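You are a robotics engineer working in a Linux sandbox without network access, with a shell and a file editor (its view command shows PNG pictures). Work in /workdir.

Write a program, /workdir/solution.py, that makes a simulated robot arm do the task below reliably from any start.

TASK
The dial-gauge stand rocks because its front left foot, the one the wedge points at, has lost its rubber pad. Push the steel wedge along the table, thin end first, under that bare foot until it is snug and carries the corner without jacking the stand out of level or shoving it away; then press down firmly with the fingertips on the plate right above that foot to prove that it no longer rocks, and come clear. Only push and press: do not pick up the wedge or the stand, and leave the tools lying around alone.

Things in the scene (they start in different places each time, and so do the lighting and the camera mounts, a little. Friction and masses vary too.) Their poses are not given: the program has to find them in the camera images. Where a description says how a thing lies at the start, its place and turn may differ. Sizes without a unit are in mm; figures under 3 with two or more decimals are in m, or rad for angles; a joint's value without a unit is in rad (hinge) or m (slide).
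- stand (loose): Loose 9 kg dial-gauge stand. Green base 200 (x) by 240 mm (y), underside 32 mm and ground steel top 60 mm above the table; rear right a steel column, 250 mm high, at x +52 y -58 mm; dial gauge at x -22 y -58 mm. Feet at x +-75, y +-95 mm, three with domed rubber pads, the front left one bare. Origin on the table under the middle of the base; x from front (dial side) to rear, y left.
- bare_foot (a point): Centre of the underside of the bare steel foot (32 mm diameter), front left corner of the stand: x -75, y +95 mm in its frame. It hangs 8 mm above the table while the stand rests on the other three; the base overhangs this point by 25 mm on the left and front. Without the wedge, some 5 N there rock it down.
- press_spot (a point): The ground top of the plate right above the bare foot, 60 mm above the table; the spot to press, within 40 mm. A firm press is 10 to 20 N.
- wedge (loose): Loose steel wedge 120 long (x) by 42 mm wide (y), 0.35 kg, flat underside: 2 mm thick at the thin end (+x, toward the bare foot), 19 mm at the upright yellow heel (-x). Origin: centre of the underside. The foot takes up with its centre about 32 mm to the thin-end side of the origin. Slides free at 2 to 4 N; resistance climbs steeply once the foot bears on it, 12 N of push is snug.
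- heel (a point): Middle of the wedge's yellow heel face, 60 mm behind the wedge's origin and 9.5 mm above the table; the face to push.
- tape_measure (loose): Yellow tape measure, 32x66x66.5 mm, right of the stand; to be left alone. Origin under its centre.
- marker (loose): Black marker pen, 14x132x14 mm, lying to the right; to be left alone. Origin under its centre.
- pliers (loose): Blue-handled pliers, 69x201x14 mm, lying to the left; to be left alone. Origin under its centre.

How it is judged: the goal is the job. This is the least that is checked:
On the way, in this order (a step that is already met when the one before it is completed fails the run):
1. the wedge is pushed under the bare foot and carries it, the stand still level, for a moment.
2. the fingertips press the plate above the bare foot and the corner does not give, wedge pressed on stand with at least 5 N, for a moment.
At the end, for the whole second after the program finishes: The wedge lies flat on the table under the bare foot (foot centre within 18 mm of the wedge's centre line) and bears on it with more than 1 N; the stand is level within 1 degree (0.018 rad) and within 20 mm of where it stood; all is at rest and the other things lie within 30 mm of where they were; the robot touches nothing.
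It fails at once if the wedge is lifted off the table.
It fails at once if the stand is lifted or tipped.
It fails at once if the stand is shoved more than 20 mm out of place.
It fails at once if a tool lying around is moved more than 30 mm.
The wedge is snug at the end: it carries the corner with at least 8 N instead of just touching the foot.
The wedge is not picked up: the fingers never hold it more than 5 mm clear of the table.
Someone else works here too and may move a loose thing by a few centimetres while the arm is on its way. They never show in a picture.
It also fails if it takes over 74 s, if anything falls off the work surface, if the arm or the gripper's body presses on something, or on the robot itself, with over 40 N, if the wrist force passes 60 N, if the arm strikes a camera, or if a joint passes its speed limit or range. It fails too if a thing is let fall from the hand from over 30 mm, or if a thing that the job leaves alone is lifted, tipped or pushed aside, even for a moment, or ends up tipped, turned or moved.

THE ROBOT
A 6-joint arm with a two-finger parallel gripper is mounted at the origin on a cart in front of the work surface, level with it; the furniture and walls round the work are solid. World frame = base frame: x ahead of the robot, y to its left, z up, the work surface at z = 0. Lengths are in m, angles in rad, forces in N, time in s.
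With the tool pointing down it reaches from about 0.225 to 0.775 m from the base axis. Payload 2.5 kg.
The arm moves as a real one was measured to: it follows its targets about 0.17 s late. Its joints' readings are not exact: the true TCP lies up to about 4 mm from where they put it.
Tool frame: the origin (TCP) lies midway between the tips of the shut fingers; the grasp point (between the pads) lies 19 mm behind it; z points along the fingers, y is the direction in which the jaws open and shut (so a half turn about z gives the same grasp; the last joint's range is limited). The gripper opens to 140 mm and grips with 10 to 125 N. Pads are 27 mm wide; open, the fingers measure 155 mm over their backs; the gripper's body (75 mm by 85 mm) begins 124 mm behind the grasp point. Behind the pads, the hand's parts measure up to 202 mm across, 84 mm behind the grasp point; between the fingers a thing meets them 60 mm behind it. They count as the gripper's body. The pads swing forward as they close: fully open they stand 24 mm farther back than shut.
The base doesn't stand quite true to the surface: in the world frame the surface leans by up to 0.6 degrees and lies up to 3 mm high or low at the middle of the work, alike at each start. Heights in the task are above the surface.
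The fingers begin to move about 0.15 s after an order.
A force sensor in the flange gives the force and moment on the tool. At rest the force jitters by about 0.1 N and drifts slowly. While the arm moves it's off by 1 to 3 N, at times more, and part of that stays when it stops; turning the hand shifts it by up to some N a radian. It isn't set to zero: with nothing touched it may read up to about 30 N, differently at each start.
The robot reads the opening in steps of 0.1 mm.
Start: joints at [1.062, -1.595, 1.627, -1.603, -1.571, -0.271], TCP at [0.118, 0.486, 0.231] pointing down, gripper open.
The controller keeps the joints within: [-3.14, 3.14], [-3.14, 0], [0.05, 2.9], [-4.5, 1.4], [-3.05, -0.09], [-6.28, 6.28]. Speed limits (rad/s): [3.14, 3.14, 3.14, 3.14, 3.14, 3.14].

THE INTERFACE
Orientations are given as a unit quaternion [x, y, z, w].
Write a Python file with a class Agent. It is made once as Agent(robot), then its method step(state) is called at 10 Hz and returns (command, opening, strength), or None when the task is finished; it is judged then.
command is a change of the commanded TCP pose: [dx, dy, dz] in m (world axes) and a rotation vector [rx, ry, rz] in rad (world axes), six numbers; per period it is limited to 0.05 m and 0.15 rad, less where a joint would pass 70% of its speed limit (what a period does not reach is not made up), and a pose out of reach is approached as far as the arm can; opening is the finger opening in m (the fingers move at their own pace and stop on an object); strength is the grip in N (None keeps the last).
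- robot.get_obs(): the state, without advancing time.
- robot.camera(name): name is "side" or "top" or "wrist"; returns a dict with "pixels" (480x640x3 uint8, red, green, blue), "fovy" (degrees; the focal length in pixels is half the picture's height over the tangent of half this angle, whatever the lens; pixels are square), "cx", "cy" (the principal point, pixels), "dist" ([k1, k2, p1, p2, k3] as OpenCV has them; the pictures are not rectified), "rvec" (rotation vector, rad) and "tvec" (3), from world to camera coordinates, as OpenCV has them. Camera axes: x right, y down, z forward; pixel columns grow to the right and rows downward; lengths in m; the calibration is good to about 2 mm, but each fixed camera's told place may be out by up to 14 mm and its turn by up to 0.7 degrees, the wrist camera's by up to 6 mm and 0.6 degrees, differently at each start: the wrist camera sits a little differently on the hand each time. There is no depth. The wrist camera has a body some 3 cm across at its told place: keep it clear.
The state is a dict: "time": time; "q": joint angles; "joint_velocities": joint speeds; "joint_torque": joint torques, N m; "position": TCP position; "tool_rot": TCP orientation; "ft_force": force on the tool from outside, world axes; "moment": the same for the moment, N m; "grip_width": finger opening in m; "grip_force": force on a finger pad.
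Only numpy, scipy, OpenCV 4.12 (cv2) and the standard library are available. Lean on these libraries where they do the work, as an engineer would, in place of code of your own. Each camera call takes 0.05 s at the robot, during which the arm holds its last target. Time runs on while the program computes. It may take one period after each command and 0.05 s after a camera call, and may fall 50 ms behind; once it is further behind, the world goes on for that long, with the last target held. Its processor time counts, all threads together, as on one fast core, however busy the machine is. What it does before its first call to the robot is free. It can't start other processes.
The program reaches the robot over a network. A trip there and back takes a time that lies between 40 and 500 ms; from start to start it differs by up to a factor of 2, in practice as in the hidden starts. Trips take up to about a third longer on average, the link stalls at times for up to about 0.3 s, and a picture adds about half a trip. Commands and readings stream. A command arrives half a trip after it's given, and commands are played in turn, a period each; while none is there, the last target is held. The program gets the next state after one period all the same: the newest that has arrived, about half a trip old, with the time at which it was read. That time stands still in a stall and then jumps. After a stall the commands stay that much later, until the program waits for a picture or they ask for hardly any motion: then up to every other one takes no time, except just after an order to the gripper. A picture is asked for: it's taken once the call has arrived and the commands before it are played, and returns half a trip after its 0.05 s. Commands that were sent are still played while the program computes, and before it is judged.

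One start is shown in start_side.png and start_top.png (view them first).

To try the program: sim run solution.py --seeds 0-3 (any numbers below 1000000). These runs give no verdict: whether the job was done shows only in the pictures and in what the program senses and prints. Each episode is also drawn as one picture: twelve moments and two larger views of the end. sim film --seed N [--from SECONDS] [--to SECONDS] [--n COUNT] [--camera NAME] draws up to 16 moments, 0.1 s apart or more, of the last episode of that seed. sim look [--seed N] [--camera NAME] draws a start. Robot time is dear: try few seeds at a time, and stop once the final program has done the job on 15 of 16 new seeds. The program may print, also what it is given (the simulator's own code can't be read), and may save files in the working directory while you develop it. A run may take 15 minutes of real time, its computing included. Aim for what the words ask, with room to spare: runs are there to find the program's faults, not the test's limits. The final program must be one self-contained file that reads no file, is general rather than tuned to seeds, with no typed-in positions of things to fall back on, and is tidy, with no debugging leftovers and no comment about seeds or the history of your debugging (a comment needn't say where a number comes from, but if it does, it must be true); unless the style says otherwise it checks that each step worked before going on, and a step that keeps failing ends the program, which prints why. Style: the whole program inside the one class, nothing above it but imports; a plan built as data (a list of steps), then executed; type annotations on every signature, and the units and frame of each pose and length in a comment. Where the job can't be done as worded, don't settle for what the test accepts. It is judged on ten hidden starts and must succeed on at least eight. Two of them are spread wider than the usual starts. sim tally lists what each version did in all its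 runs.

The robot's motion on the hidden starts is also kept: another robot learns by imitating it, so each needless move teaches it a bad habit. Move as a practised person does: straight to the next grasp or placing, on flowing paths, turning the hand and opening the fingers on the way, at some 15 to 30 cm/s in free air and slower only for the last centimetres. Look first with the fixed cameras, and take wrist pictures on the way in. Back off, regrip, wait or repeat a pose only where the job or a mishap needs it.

View /workdir/start_side.png

View /workdir/start_top.png

```bash
cd /workdir; ls -la; sim --help; sim run --help; sim look --help; sim film --help; nproc; python3 -V
```

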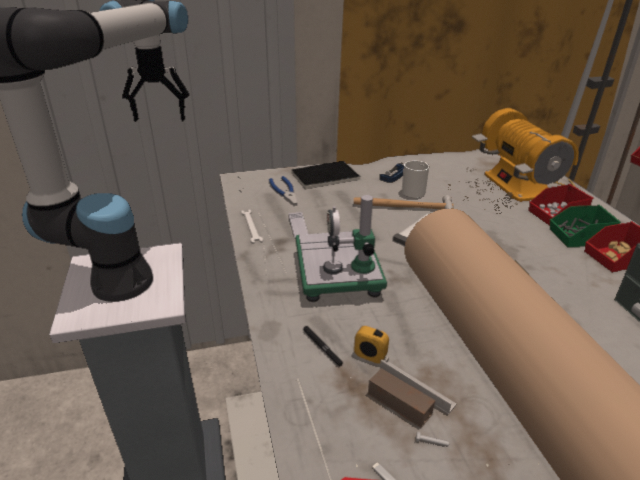

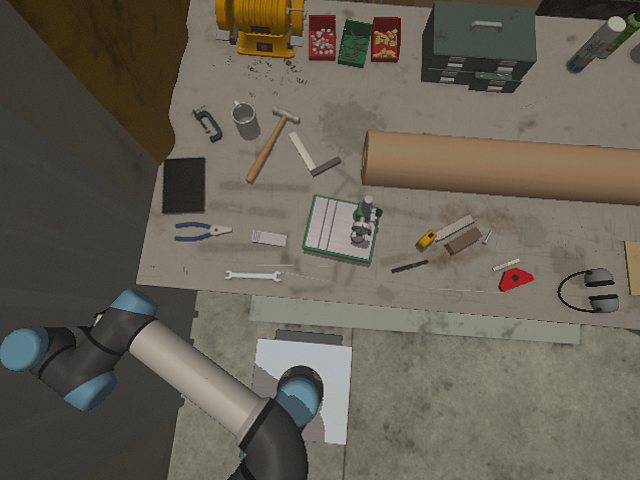

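```text
total 840
drwxr-xr-x  3 agent agent   4096 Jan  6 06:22 .
drwxr-xr-x 23 root  root    4096 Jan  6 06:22 ..
drwxr-xr-x  2 agent agent   4096 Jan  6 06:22 pics
-rw-r--r--  1 agent agent 383136 Jan  1  1970 start_side.png
-rw-r--r--  1 agent agent 459497 Jan  1  1970 start_top.png
usage: sim [-h] {run,look,film,tally} ...

positional arguments:
  {run,look,film,tally}

options:
  -h, --help            show this help message and exit
usage: sim run [-h] [--seeds SEEDS] [--film] program

positional arguments:
  program

options:
  -h, --help     show this help message and exit
  --seeds SEEDS
  --film
usage: sim look [-h] [--seed SEED] [--camera CAMERA]

options:
  -h, --help       show this help message and exit
  --seed SEED
  --camera CAMERA
usage: sim film [-h] [--seed SEED] [--from START] [--to STOP] [--n N]
                [--camera CAMERA]

options:
  -h, --help       show this help message and exit
  --seed SEED
  --from START
  --to STOP
  --n N
  --camera CAMERA
4
Python 3.13.15
```

```bash
cd /workdir; for s in 0 1 2 3; do sim look --seed $s; done; sim look --seed 0 --camera wrist; ls pics; python3 -c "import matplotlib; print(matplotlib.__version__)"; python3 -c "import scipy; print(scipy.__version__)"
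```

```text
picture: /workdir/pics/look_1.png
picture: /workdir/pics/look_2.png
picture: /workdir/pics/look_3.png
picture: /workdir/pics/look_4.png
picture: /workdir/pics/look_5.png
look_1.png
look_2.png
look_3.png
look_4.png
look_5.png
1.16.1
Traceback (most recent call last):
  File "<string>", line 1, in <module>
    import matplotlib; print(matplotlib.__version__)
    ^^^^^^^^^^^^^^^^^
ModuleNotFoundError: No module named 'matplotlib'
```

View /workdir/pics/look_1.png

View /workdir/pics/look_2.png

View /workdir/pics/look_5.png

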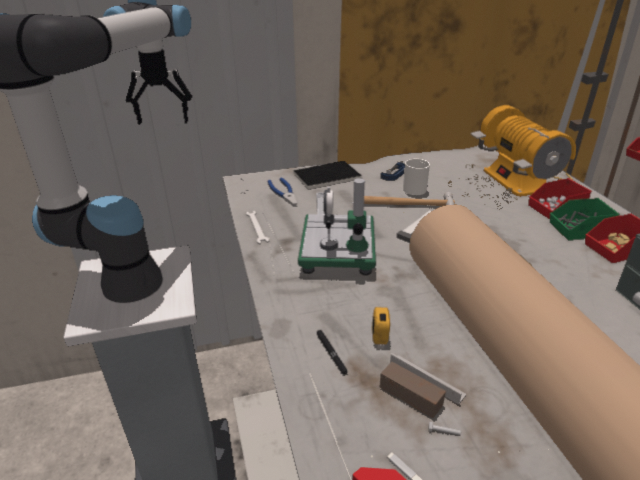

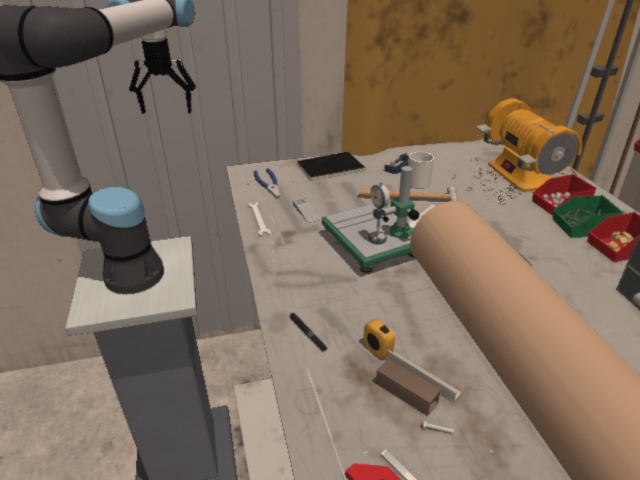

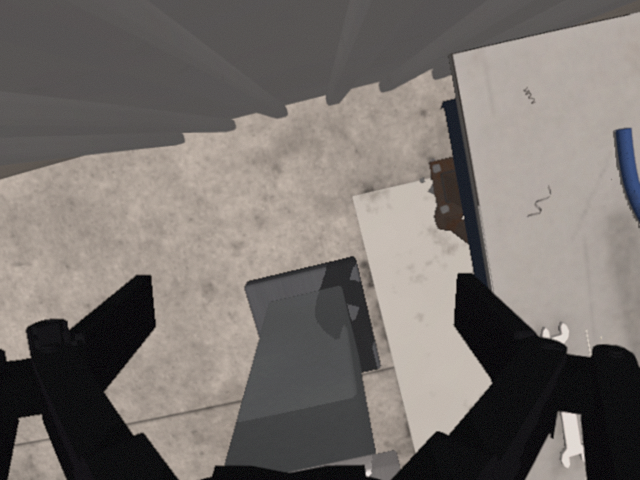

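```bash
cd /workdir; mkdir -p dev data; for s in $(seq 0 15); do p=$(sim look --seed $s --camera top | awk '{print $2}'); cp $p data/top_look_$s.png; done
cat > dev/mont.py <<'E'
import cv2, numpy as np
ims=[cv2.resize(cv2.imread(f'data/top_look_{s}.png')[140:320,160:440],None,fx=1.6,fy=1.6,interpolation=cv2.INTER_CUBIC) for s in range(16)]
cv2.imwrite('pics/m.png',np.vstack([np.hstack(ims[i*4:i*4+4]) for i in range(4)]))
E
python3 dev/mont.py
cat > dev/probe.py <<'E'
import numpy as np, pickle, time
class Agent:
    def __init__(s, robot):
        s.r=robot
    def step(s, st):
        print(st)
        d={}
        for n in ('top','side','wrist'):
            c=s.r.camera(n); d[n]=c
            print(n,{k:v for k,v in c.items() if k!='pixels'}, s.r.get_obs()['time'])
        d['st']=st
        pickle.dump(d,open('/workdir/data/probe0.pkl','wb'))
        return None
E
sim run dev/probe.py --seeds 0
```

View /workdir/pics/m.png

```text
seed 0: ran (1.67 s)
  peaks (forces smoothed over 0.04 s; joint_speed as a share of its limit): {'wrist_N': 0.02, 'joint_speed': 0.0}
  printed:
    {'time': 0.0, 'q': array([ 1.0617  , -1.5945  ,  1.6272  , -1.6035  , -1.5708  , -0.271308]), 'joint_velocities': array([ 7.45182443e-05, -5.65333403e-04, -4.00543423e-04, -4.59665282e-04,
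           -6.48262741e-04,  5.44988957e-04]), 'joint_torque': array([ 1.98628945e-01, -2.26984150e+01, -2.36981439e+01, -2.67881937e+00,
           -3.64220289e-03,  1.60172914e-02]), 'position': array([0.11777831, 0.48593901, 0.23119886]), 'tool_rot': array([7.85987839e-01, 6.18241957e-01, 2.40211123e-06, 9.87967349e-07]), 'ft_force': array([ 3.23529288,  5.62669748, -9.38698347]), 'moment': array([ 0.14818416, -0.18916972, -0.0610269 ]), 'grip_force': 0.0, 'grip_width': 0.14003000000000002}
    top {'fovy': 63.525894181210006, 'cx': 317.1580947224337, 'cy': 233.15817879604595, 'dist': array([0.01228314, 0.        , 0.        , 0.        , 0.        ]), 'rvec': array([ 2.09910133, -2.11958708,  0.23240327]), 'tvec': array([0.00486012, 0.50552513, 1.2732022 ])} 0.1
    side {'fovy': 51.720623368687264, 'cx': 315.9937770708145, 'cy': 239.31067926721002, 'dist': array([-0.05449531,  0.        ,  0.        ,  0.        ,  0.        ]), 'rvec': array([ 2.11665183, -0.28817519,  0.13187533]), 'tvec': array([-0.46577118,  0.11485379,  1.2625752 ])} 0.2333
    wrist {'fovy': 55.55386925024027, 'cx': 319.53687021745196, 'cy': 232.51938408405704, 'dist': array([-0.07431508,  0.        ,  0.        ,  0.        ,  0.        ]), 'rvec': array([-2.8995175 ,  0.34537938,  0.03821212]), 'tvec': array([-0.00923764,  0.45863463,  0.56979221])} 0.35
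1 run
```

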